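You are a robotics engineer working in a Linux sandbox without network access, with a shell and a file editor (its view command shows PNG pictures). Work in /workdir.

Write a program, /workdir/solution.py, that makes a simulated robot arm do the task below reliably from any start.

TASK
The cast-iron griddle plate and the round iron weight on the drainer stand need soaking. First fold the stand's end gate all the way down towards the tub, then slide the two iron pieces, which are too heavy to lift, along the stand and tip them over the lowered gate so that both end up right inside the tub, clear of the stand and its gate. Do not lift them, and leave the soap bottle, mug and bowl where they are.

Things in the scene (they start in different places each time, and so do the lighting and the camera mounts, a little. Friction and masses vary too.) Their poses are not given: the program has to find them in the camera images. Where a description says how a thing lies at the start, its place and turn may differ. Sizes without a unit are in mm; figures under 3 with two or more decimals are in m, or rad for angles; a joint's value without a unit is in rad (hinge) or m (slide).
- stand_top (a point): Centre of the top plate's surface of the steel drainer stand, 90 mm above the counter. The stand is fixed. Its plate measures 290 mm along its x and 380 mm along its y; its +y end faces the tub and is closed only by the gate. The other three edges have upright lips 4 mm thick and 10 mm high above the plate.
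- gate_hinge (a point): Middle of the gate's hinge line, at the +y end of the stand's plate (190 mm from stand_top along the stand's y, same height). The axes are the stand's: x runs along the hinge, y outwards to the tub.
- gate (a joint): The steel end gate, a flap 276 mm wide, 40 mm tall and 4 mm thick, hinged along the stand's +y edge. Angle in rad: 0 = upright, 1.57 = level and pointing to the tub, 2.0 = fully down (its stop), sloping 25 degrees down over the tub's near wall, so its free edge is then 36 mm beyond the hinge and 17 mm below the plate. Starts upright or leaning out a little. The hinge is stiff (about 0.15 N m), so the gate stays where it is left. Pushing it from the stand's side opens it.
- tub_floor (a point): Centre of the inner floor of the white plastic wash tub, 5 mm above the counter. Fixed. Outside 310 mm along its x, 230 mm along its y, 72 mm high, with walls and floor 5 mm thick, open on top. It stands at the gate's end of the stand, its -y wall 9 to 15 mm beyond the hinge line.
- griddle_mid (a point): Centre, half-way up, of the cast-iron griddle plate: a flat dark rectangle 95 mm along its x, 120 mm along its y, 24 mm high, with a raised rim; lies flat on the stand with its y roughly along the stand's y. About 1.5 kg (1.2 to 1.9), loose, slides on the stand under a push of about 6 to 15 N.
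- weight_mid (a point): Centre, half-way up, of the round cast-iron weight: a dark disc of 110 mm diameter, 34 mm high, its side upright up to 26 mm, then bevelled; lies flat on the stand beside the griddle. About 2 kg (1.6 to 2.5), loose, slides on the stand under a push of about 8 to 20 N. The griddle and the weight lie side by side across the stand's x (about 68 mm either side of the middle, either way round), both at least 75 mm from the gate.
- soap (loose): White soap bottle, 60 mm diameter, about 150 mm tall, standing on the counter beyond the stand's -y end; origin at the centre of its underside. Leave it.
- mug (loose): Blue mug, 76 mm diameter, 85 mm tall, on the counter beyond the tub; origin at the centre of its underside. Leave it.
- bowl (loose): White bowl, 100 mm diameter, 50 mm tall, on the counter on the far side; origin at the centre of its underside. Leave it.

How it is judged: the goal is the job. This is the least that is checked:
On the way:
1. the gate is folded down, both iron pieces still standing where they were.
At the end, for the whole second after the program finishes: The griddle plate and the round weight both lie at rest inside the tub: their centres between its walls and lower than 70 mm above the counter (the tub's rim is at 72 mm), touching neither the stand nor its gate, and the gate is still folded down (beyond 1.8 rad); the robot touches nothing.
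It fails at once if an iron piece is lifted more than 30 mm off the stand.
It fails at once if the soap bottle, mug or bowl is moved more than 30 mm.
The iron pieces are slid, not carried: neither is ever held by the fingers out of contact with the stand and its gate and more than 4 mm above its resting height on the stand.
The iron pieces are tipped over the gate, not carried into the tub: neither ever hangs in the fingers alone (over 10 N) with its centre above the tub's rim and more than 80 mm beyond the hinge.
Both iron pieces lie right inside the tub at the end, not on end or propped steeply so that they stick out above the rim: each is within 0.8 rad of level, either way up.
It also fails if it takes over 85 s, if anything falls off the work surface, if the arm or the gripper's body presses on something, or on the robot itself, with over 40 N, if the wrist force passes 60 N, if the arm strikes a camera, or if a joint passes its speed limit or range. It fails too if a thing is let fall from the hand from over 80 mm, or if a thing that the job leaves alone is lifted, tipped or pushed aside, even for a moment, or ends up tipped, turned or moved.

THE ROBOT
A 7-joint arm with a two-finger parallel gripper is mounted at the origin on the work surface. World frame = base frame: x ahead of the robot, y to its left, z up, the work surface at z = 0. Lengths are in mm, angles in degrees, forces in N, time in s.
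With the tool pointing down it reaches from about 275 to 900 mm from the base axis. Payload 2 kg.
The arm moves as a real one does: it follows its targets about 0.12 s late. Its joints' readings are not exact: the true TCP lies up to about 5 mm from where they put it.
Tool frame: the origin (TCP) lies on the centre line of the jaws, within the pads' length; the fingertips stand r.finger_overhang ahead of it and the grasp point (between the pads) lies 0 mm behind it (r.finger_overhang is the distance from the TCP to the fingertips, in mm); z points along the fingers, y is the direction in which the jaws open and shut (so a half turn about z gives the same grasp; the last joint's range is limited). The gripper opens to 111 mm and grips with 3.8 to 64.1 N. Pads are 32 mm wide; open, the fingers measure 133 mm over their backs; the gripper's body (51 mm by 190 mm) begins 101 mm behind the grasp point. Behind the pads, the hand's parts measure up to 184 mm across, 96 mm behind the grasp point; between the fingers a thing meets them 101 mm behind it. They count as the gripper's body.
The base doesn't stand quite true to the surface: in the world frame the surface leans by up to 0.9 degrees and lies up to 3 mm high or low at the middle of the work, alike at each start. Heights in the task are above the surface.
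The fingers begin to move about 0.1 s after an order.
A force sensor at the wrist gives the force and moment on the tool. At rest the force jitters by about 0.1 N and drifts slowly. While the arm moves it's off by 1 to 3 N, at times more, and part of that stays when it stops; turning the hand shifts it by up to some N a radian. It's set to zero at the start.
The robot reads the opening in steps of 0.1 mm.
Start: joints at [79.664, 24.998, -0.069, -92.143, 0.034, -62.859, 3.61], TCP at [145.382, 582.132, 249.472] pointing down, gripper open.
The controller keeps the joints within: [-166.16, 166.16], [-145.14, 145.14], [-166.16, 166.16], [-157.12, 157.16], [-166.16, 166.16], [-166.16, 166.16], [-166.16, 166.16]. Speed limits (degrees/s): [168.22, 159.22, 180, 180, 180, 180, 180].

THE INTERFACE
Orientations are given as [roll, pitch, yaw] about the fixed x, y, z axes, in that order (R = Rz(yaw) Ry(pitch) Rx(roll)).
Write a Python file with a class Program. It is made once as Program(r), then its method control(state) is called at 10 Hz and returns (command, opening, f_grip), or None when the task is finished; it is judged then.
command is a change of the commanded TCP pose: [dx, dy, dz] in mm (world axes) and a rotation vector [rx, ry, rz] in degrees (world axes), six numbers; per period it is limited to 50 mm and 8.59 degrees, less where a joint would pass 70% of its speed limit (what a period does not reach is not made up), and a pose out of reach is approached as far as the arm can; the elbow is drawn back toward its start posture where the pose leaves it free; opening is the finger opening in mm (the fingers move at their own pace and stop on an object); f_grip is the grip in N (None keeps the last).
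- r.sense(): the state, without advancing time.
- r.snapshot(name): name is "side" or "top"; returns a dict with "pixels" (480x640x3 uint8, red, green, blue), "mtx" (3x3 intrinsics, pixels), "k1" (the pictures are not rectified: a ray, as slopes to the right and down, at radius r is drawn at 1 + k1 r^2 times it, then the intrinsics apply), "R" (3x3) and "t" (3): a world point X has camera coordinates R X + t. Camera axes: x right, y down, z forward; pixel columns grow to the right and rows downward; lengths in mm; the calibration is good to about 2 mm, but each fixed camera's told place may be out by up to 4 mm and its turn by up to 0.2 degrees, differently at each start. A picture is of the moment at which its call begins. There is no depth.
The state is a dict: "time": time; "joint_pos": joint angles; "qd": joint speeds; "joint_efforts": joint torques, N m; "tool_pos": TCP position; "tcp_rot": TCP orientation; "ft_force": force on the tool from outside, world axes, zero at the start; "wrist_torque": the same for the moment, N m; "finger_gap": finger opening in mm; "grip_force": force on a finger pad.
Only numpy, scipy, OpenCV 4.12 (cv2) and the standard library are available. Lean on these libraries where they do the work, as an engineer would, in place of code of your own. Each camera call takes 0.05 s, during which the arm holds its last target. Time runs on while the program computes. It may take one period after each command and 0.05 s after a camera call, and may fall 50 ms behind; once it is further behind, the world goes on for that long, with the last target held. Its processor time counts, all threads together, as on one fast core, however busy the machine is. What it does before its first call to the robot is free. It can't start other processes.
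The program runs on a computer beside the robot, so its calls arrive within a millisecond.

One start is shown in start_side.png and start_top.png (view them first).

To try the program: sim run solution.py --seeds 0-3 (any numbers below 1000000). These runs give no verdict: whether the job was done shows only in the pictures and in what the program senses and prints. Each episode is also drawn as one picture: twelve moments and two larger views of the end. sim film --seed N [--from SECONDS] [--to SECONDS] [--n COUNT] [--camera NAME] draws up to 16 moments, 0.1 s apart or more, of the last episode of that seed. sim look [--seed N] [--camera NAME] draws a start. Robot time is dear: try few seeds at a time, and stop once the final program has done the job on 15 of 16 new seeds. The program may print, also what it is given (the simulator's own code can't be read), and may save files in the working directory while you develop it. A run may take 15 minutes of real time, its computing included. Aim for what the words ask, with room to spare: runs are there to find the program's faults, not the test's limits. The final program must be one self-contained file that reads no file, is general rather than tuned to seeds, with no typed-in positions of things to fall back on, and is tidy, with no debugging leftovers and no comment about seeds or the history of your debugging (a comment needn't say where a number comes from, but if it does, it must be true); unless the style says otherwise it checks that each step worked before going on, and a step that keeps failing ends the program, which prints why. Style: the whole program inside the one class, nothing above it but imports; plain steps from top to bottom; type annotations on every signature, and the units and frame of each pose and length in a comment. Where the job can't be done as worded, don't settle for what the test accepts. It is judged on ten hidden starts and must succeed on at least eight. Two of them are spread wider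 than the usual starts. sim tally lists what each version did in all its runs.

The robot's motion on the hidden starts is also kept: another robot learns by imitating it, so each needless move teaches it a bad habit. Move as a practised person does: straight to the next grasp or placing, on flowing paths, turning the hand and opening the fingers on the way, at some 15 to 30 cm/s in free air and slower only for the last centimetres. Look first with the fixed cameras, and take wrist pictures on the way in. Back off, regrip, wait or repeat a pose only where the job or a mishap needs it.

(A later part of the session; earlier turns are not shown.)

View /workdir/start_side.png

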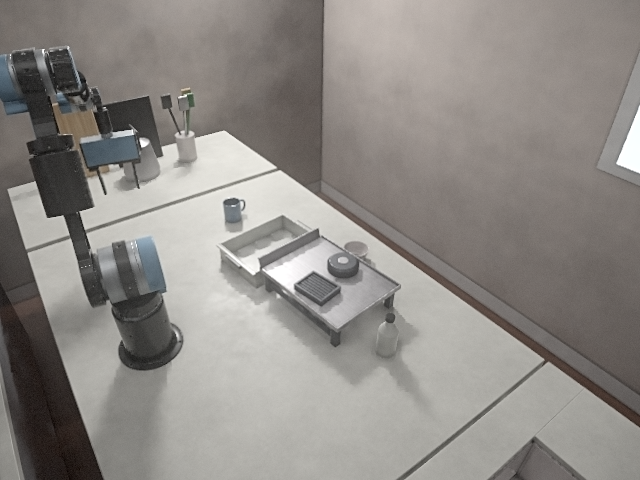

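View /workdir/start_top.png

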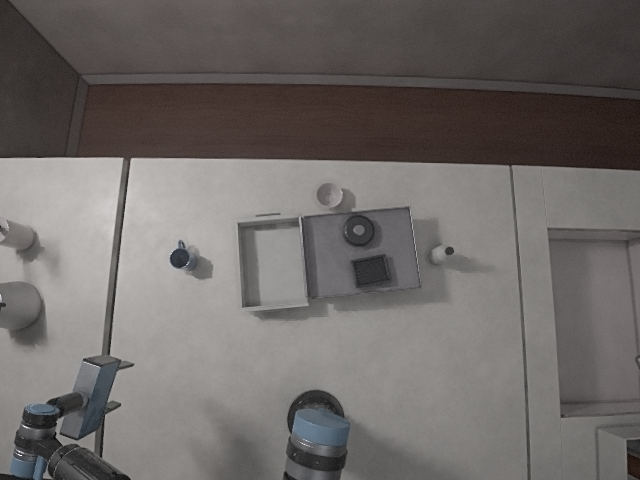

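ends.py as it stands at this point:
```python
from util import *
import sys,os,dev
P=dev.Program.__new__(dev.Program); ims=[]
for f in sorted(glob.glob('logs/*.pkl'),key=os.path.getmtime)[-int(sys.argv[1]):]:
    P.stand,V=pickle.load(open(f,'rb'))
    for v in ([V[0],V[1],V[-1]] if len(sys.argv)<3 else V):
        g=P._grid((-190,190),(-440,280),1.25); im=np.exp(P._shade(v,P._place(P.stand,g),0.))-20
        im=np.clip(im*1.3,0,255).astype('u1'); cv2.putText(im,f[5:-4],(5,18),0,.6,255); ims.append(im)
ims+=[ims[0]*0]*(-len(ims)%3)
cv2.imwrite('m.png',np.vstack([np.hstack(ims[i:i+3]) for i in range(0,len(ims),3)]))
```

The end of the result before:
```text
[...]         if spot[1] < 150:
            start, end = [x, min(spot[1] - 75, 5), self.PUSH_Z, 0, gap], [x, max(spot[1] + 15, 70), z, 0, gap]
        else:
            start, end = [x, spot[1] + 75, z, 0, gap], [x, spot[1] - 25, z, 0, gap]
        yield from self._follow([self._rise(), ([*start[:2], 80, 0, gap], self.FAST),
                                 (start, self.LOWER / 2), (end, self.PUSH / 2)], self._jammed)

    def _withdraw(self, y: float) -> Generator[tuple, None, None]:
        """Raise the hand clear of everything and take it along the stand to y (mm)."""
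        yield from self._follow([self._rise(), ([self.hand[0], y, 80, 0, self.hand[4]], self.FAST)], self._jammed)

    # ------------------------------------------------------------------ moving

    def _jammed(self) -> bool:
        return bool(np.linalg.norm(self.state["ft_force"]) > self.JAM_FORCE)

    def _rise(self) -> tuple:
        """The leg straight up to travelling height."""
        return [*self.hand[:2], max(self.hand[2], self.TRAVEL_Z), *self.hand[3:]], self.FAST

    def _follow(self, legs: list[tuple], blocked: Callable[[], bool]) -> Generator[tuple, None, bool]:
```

```bash
cd /workdir; cat > mont.py <<'E'
import cv2,glob,sys,numpy as np
ims=[]
for s in range(int(sys.argv[1]),int(sys.argv[2])+1):
    im=cv2.imread(sorted(glob.glob(f'pics/film_*_{s}.png'))[-1])
    a=cv2.resize(np.hstack([im[835:1005,150:460],im[835:1005,770:1000]]),None,fx=1.75,fy=1.75,interpolation=cv2.INTER_CUBIC); cv2.putText(a,str(s),(5,22),0,.8,(0,255,255),2); ims.append(a)
cv2.imwrite('m.png',np.vstack([np.hstack(ims[i:i+2]) for i in range(0,len(ims),2)]))
E
sim run solution.py --seeds 1000-1007 | grep -v 'drawn\|printed'; python3 mont.py 1000 1007
```

View /workdir/m.png

```text
seed 1000: ran (17.0 s, 0.15 s of it while the program computed)
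  peaks (forces smoothed over 0.04 s; joint_speed as a share of its limit): {'wrist_N': 22.56, 'joint_speed': 0.23}
    Done: the gate is down and both iron pieces lie in the tub.
seed 1001: ran (17.96 s, 0.31 s of it while the program computed)
  peaks (forces smoothed over 0.04 s; joint_speed as a share of its limit): {'wrist_N': 19.47, 'joint_speed': 0.27}
    Done: the gate is down and both iron pieces lie in the tub.
seed 1002: ran (19.92 s, 0.27 s of it while the program computed)
  peaks (forces smoothed over 0.04 s; joint_speed as a share of its limit): {'wrist_N': 20.66, 'joint_speed': 0.38}
    Done: the gate is down and both iron pieces lie in the tub.
seed 1003: ran (17.52 s, 0.28 s of it while the program computed)
  peaks (forces smoothed over 0.04 s; joint_speed as a share of its limit): {'wrist_N': 17.99, 'joint_speed': 0.24}
    Done: the gate is down and both iron pieces lie in the tub.
seed 1004: ran (17.61 s, 0.26 s of it while the program computed)
  peaks (forces smoothed over 0.04 s; joint_speed as a share of its limit): {'wrist_N': 20.72, 'joint_speed': 0.22}
    Done: the gate is down and both iron pieces lie in the tub.
seed 1005: ran (20.45 s, 0.4 s of it while the program computed)
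  peaks (forces smoothed over 0.04 s; joint_speed as a share of its limit): {'wrist_N': 24.85, 'joint_speed': 0.34}
    Done: the gate is down and both iron pieces lie in the tub.
seed 1006: ran (17.27 s, 0.22 s of it while the program computed)
  peaks (forces smoothed over 0.04 s; joint_speed as a share of its limit): {'wrist_N': 26.02, 'joint_speed': 0.25}
    Done: the gate is down and both iron pieces lie in the tub.
seed 1007: ran (17.54 s, 0.19 s of it while the program computed)
  peaks (forces smoothed over 0.04 s; joint_speed as a share of its limit): {'wrist_N': 18.58, 'joint_speed': 0.2}
    Done: the gate is down and both iron pieces lie in the tub.
8 run
```

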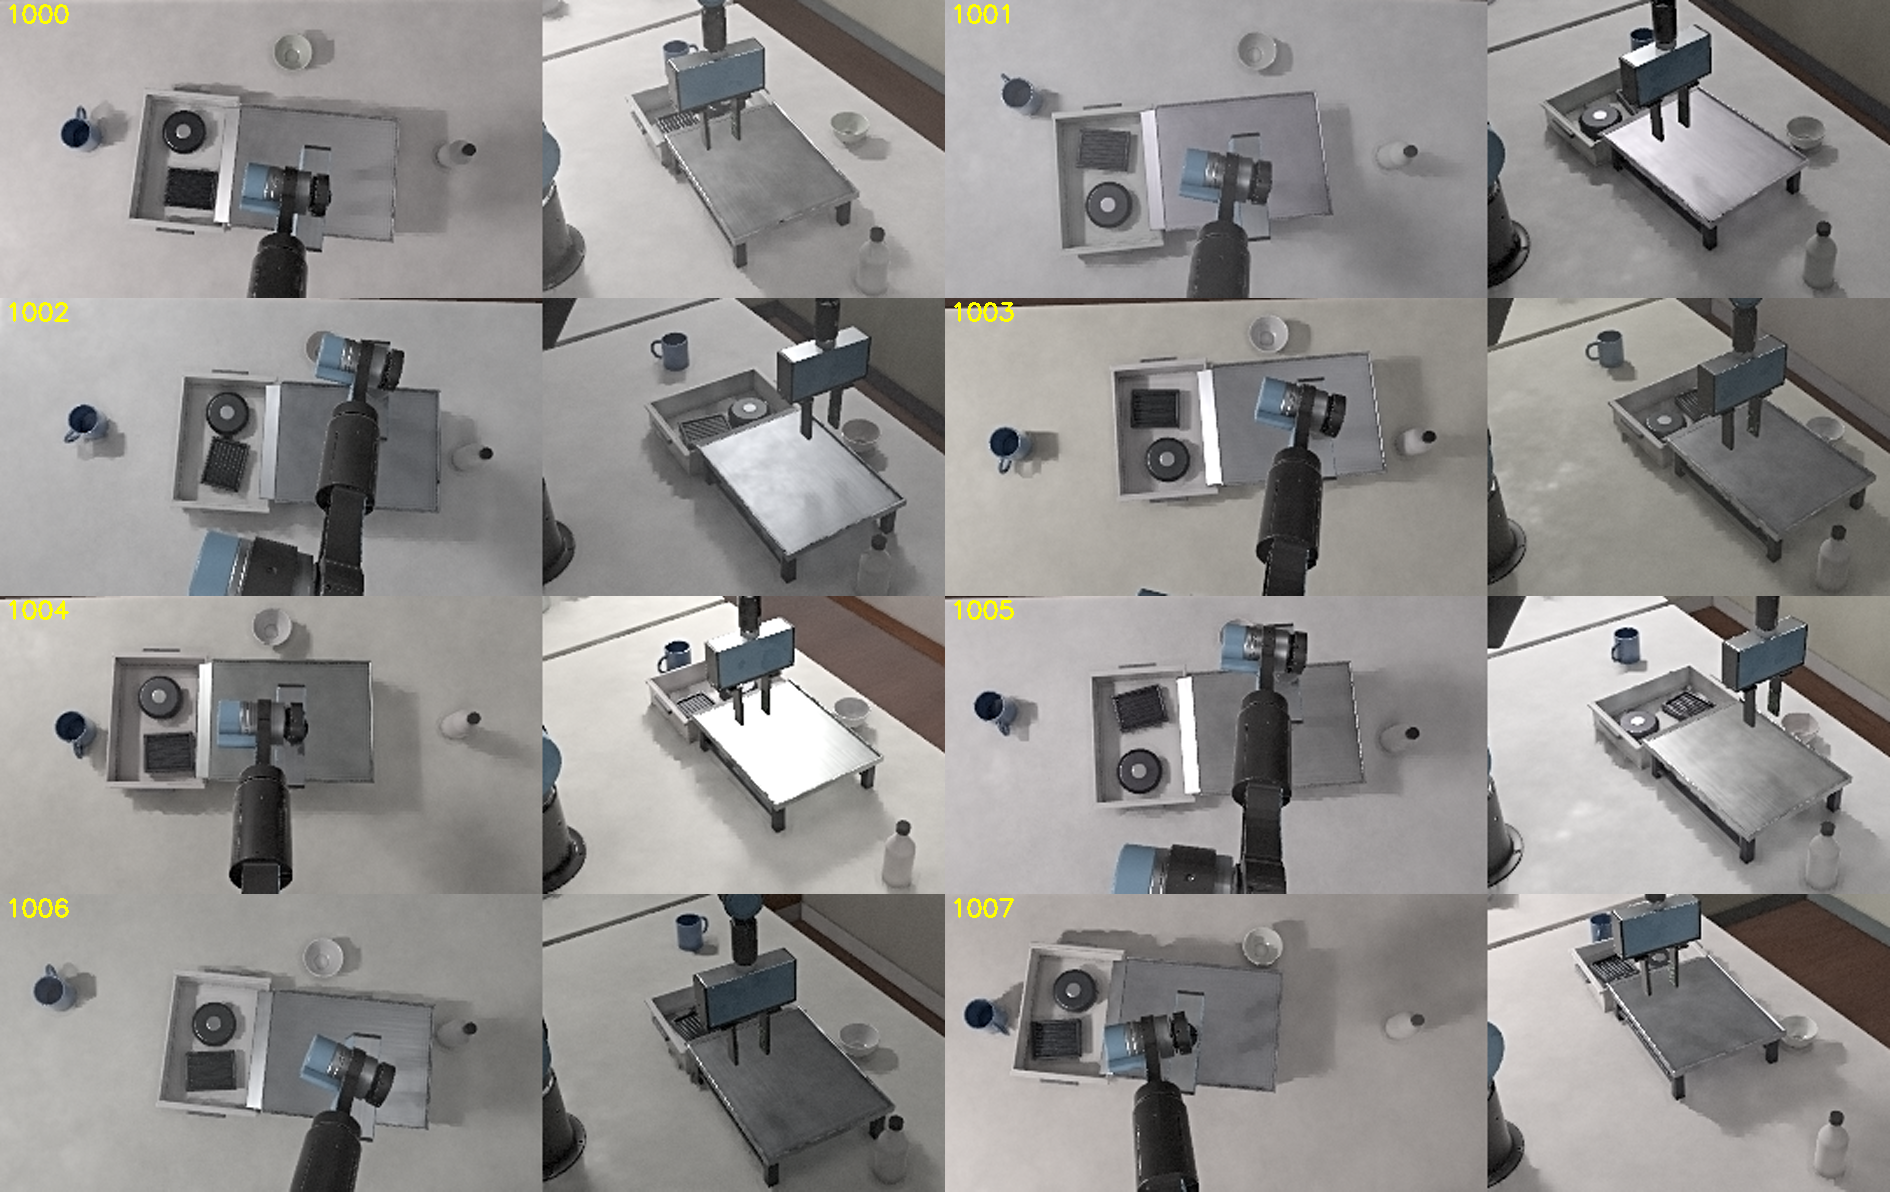

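```bash
cd /workdir; sim run solution.py --seeds 1008-1015 | grep -v 'drawn\|printed'; python3 mont.py 1008 1015; sim tally
```

View /workdir/m.png

```text
seed 1008: ran (16.73 s, 0.18 s of it while the program computed)
  peaks (forces smoothed over 0.04 s; joint_speed as a share of its limit): {'wrist_N': 18.49, 'joint_speed': 0.25}
    Done: the gate is down and both iron pieces lie in the tub.
seed 1009: ran (18.24 s, 0.19 s of it while the program computed)
  peaks (forces smoothed over 0.04 s; joint_speed as a share of its limit): {'wrist_N': 17.2, 'joint_speed': 0.21}
    Done: the gate is down and both iron pieces lie in the tub.
seed 1010: ran (17.12 s, 0.17 s of it while the program computed)
  peaks (forces smoothed over 0.04 s; joint_speed as a share of its limit): {'wrist_N': 21.84, 'joint_speed': 0.27}
    Done: the gate is down and both iron pieces lie in the tub.
seed 1011: ran (20.94 s, 0.19 s of it while the program computed)
  peaks (forces smoothed over 0.04 s; joint_speed as a share of its limit): {'wrist_N': 16.62, 'joint_speed': 0.2}
    Done: the gate is down and both iron pieces lie in the tub.
seed 1012: ran (17.12 s, 0.17 s of it while the program computed)
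  peaks (forces smoothed over 0.04 s; joint_speed as a share of its limit): {'wrist_N': 21.04, 'joint_speed': 0.24}
    Done: the gate is down and both iron pieces lie in the tub.
seed 1013: ran (19.64 s, 0.29 s of it while the program computed)
  peaks (forces smoothed over 0.04 s; joint_speed as a share of its limit): {'wrist_N': 26.06, 'joint_speed': 0.29}
    Done: the gate is down and both iron pieces lie in the tub.
seed 1014: ran (18.42 s, 0.28 s of it while the program computed)
  peaks (forces smoothed over 0.04 s; joint_speed as a share of its limit): {'wrist_N': 19.77, 'joint_speed': 0.26}
    Done: the gate is down and both iron pieces lie in the tub.
seed 1015: ran (18.36 s, 0.31 s of it while the program computed)
  peaks (forces smoothed over 0.04 s; joint_speed as a share of its limit): {'wrist_N': 14.82, 'joint_speed': 0.2}
    Done: the gate is down and both iron pieces lie in the tub.
8 run
version 1, grab.py: 1 runs, on seeds 0; peak wrist force 0 N, highest fall 0 mm, largest shift of a thing to be left alone 0 mm
version 2, grab.py: 15 runs, on seeds 1-15; peak wrist force 0 N, highest fall 0 mm, largest shift of a thing to be left alone 0 mm
version 3, dev.py: 2 runs, on seeds 3-4; peak wrist force 34 N, highest fall 18 mm, largest shift of a thing to be left alone 0 mm
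version 4, probe.py: 2 runs, on seeds 3-4; peak wrist force 32 N, highest fall 0 mm, largest shift of a thing to be left alone 0 mm
version 5, dev.py: 3 runs, on seeds 0-2; peak wrist force 21 N, highest fall 20 mm, largest shift of a thing to be left alone 0 mm
version 6, dev.py: 4 runs, on seeds 6,122,148,153; peak wrist force 36 N, highest fall 21 mm, largest shift of a thing to be left alone 0 mm
version 7, fc.py: 1 runs, on seeds 4; peak wrist force 24 N, highest fall 20 mm, largest shift of a thing to be left alone 0 mm
version 8, fb.py: 1 runs, on seeds 148; peak wrist force 41 N, highest fall 20 mm, largest shift of a thing to be left alone 0 mm
version 9, fa.py: 1 runs, on seeds 3; peak wrist force 21 N, highest fall 18 mm, largest shift of a thing to be left alone 0 mm
version 10, fb.py: 1 runs, on seeds 148; peak wrist force 28 N, highest fall 15 mm, largest shift of a thing to be left alone 0 mm
version 11, fb.py: 1 runs, on seeds 148; peak wrist force 28 N, highest fall 19 mm, largest shift of a thing to be left alone 0 mm
version 12, solution.py as it stands: 16 runs, on seeds 1000-1015; peak wrist force 26 N, highest fall 20 mm, largest shift of a thing to be left alone 0 mm
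```

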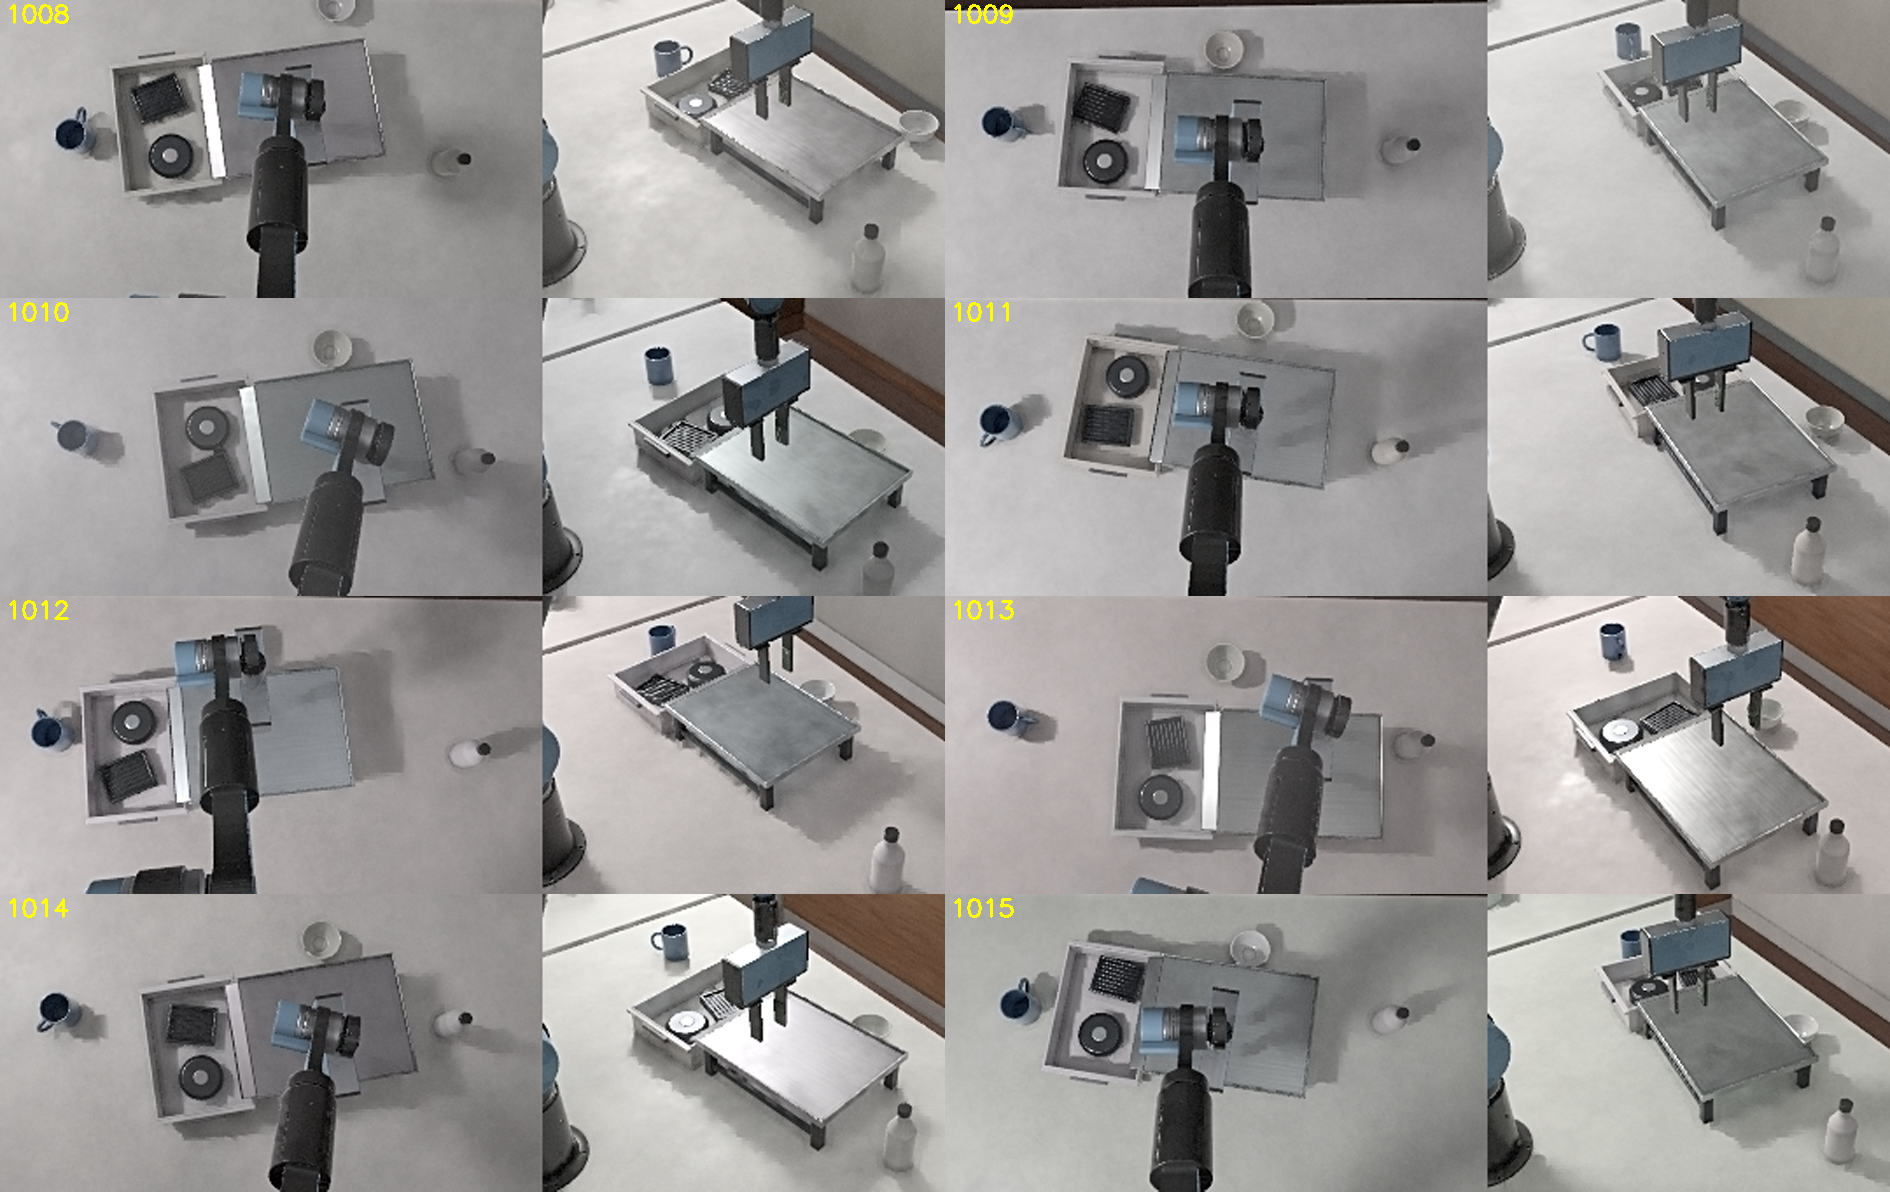

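```bash
cd /workdir; f=$(sim film --seed 1011 --from 3 --to 10.5 --n 16 --camera side | cut -d' ' -f2); python3 -c "
import cv2,numpy as np,glob
im=cv2.imread('$f'); t=[im[r*225:(r+1)*225,c*300:(c+1)*300] for r in range(4) for c in range(4)]
im=cv2.imread(glob.glob('pics/film_*_1011.png')[0]); t+=[im[r*225:(r+1)*225,c*300:(c+1)*300] for r in range(3) for c in range(4)]
o=[]
for a in t:
    b=cv2.resize(a[75:150,100:210],None,fx=3.6,fy=3.6,interpolation=cv2.INTER_CUBIC); b[:16,:70]=a[:16,:70]; o.append(b)
cv2.imwrite('m.png',np.vstack([np.hstack(o[i:i+4]) for i in range(0,28,4)]))"
```

View /workdir/m.png

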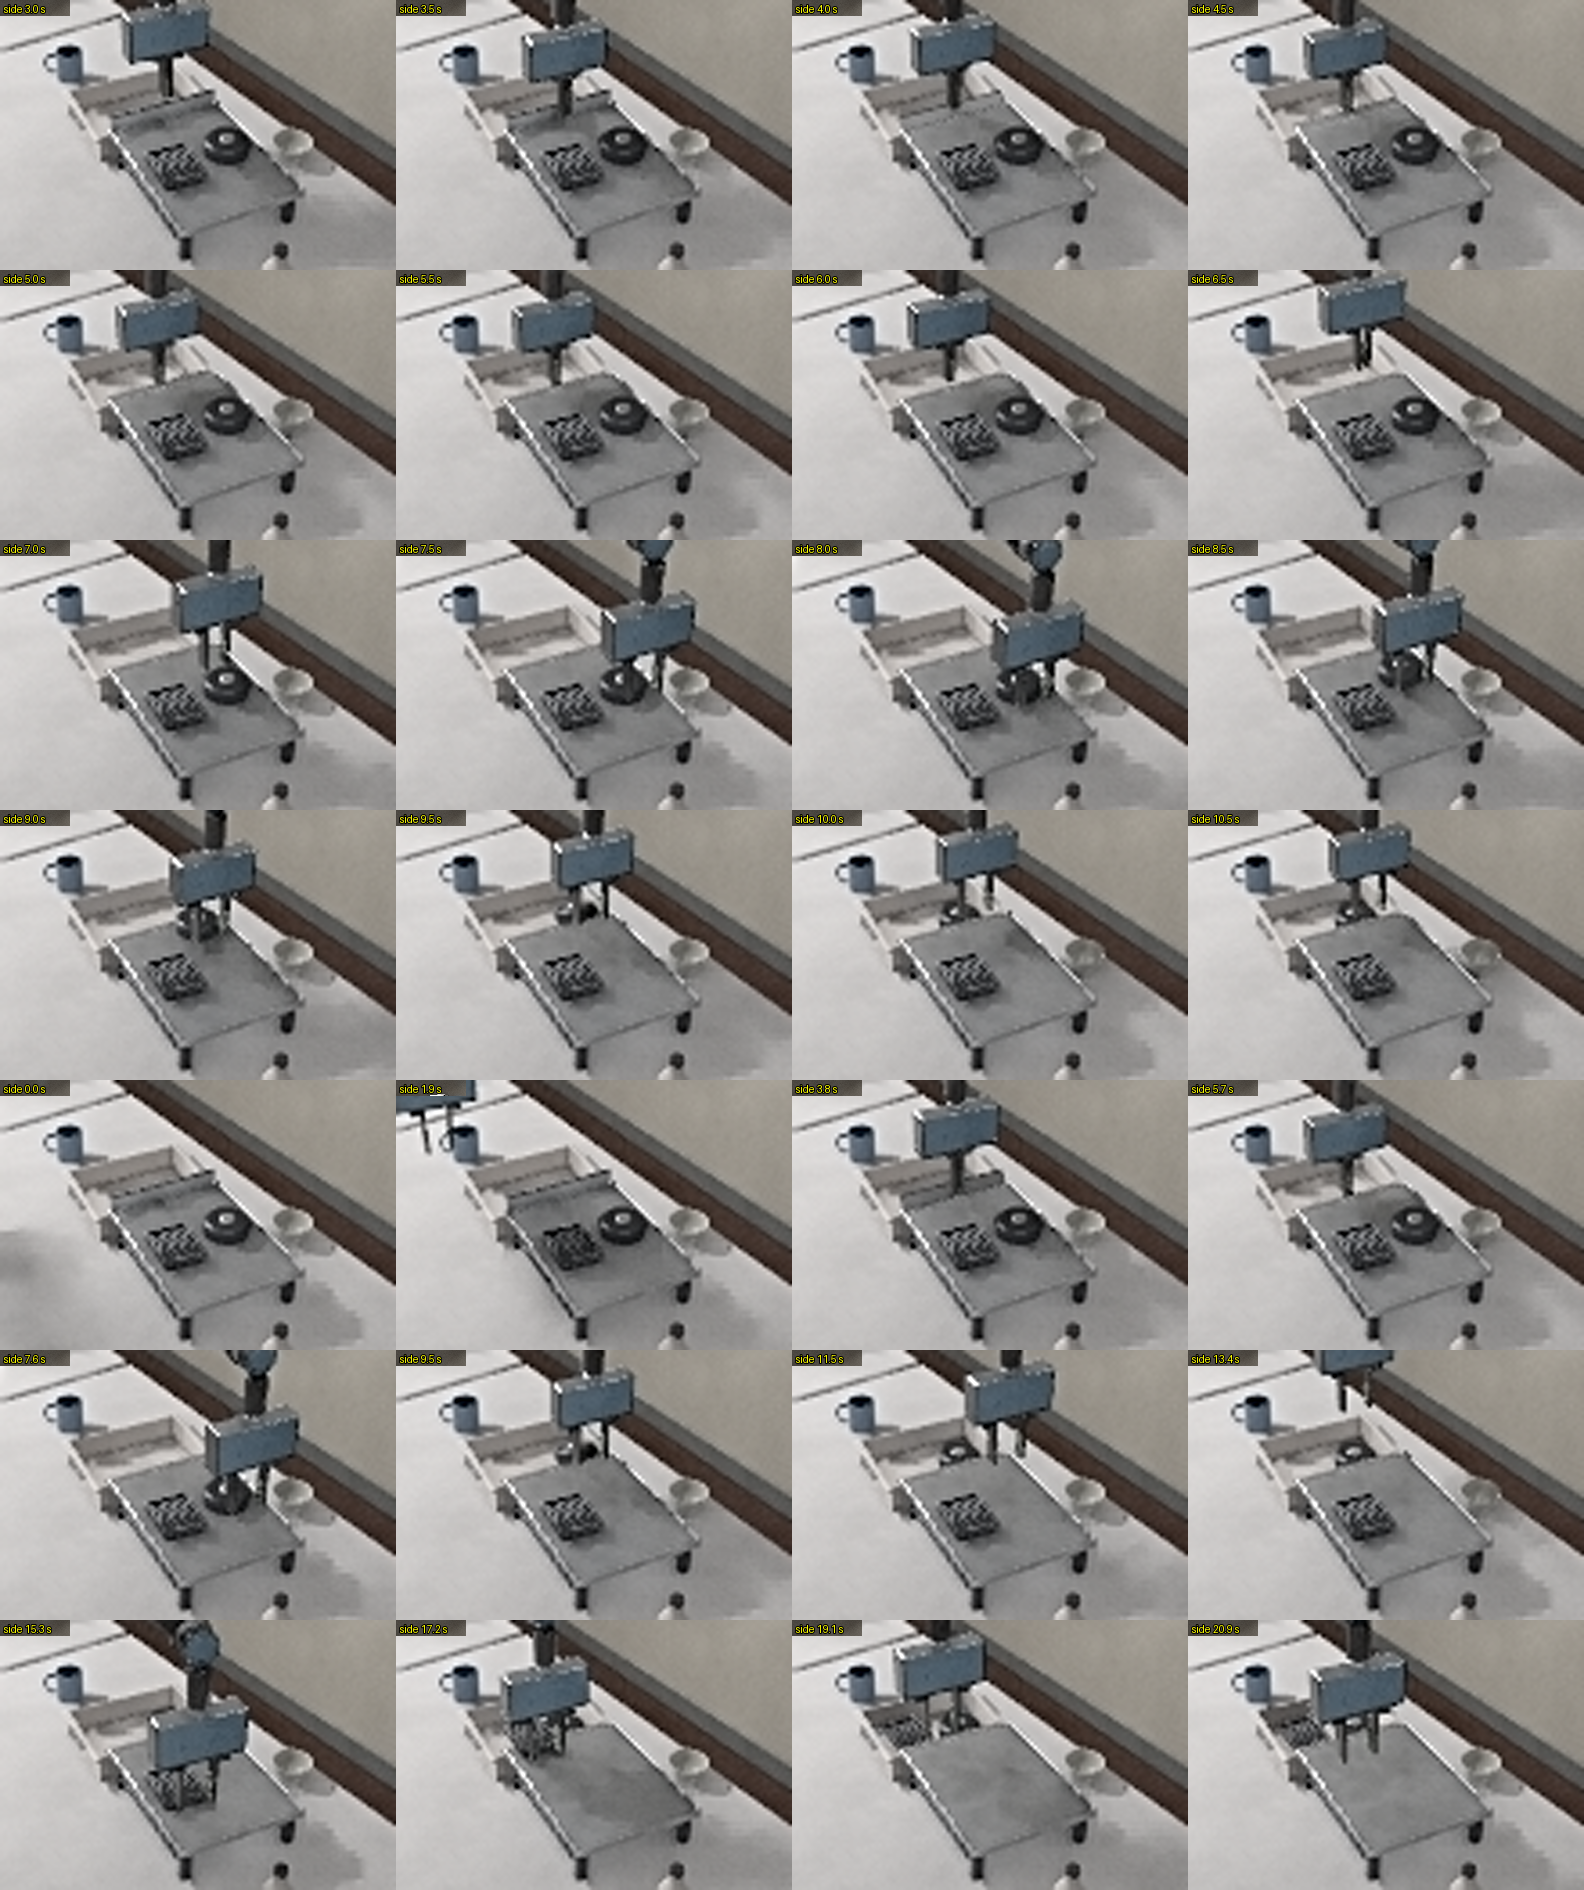

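```bash
cd /workdir; sim run dev.py --seeds 1011-1011; python3 ends.py 1 all; python3 -c "
import cv2,numpy as np,glob
o=[]
for s in (1002,1005,1013):
  im=cv2.imread(glob.glob('pics/film_*_%d.png'%s)[0])
  for a in [im[r*225:(r+1)*225,c*300:(c+1)*300] for r in range(3) for c in range(4)]:
    b=cv2.resize(a[80:170,95:210],None,fx=2.6,fy=2.6,interpolation=cv2.INTER_CUBIC); b[:16,:70]=a[:16,:70]; o.append(b)
cv2.imwrite('m2.png',np.vstack([np.hstack(o[i:i+6]) for i in range(0,36,6)]))"; sh lg $(basename $(ls -t logs/*.txt|head -1) .txt) 9.8 10.8
```

View /workdir/m.png

View /workdir/m2.png

```text
seed 1011: ran (18.05 s, 0.2 s of it while the program computed)
  peaks (forces smoothed over 0.04 s; joint_speed as a share of its limit): {'wrist_N': 16.63, 'joint_speed': 0.2}
  printed:
    {'weight': array([  70.24, -180.58,    0.01]), 'griddle': array([ -63.22, -198.21,   -0.05])} [ -22. -539.    0.] [('weight', 0.0, 68, 14), ('griddle', 0.0, -68, 16)]
    gate 0.0 -12.2 [-2.2  -1.71 16.41]
    relook {'griddle': array([ -63.18, -198.3 ,   -0.04])} [('w', 1.0), ('g', 1.0), ('g', 1.0), ('w', 0.58)]
    tub {'weight': array([ 69.1 , 124.12,   0.01]), 'griddle': array([-60.71, 150.15,   0.03])} [('w', 1.0), ('g', 1.0)]
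    Done: the gate is down and both iron pieces lie in the tub.
    log 644_95
seed 1011 drawn, picture: /workdir/pics/film_49_1011.png
1 run
9.8 | 68 24 6.7 | 68 12 12.0 h0.00 g60 | 0 -0 1
9.9 | 68 34 1.4 | 68 23 7.6 h0.00 g60 | -1 -1 -1
10.1 | 68 44 -3.1 | 68 33 2.2 h0.00 g60 | 1 -0 -0
10.2 | 68 49 -5.9 | 68 42 -2.7 h0.00 g60 | 1 1 -0
10.2 | 68 52 -7.2 | 67 49 -6.0 h0.00 g60 | -0 0 0
10.3 | 68 52 -7.2 | 68 52 -7.2 h0.00 g60 | -0 0 0
10.5 | 68 52 -1.8 | 68 52 -6.9 h0.00 g60 | 0 -0 -1
10.6 | 68 52 12.2 | 67 52 -3.3 h0.00 g60 | -0 1 -1
10.7 | 67 50 33.0 | 67 52 9.0 h0.00 g60 | -0 -0 -0
10.8 | 64 41 51.0 | 67 51 29.3 h0.00 g60 | -2 2 -1
```

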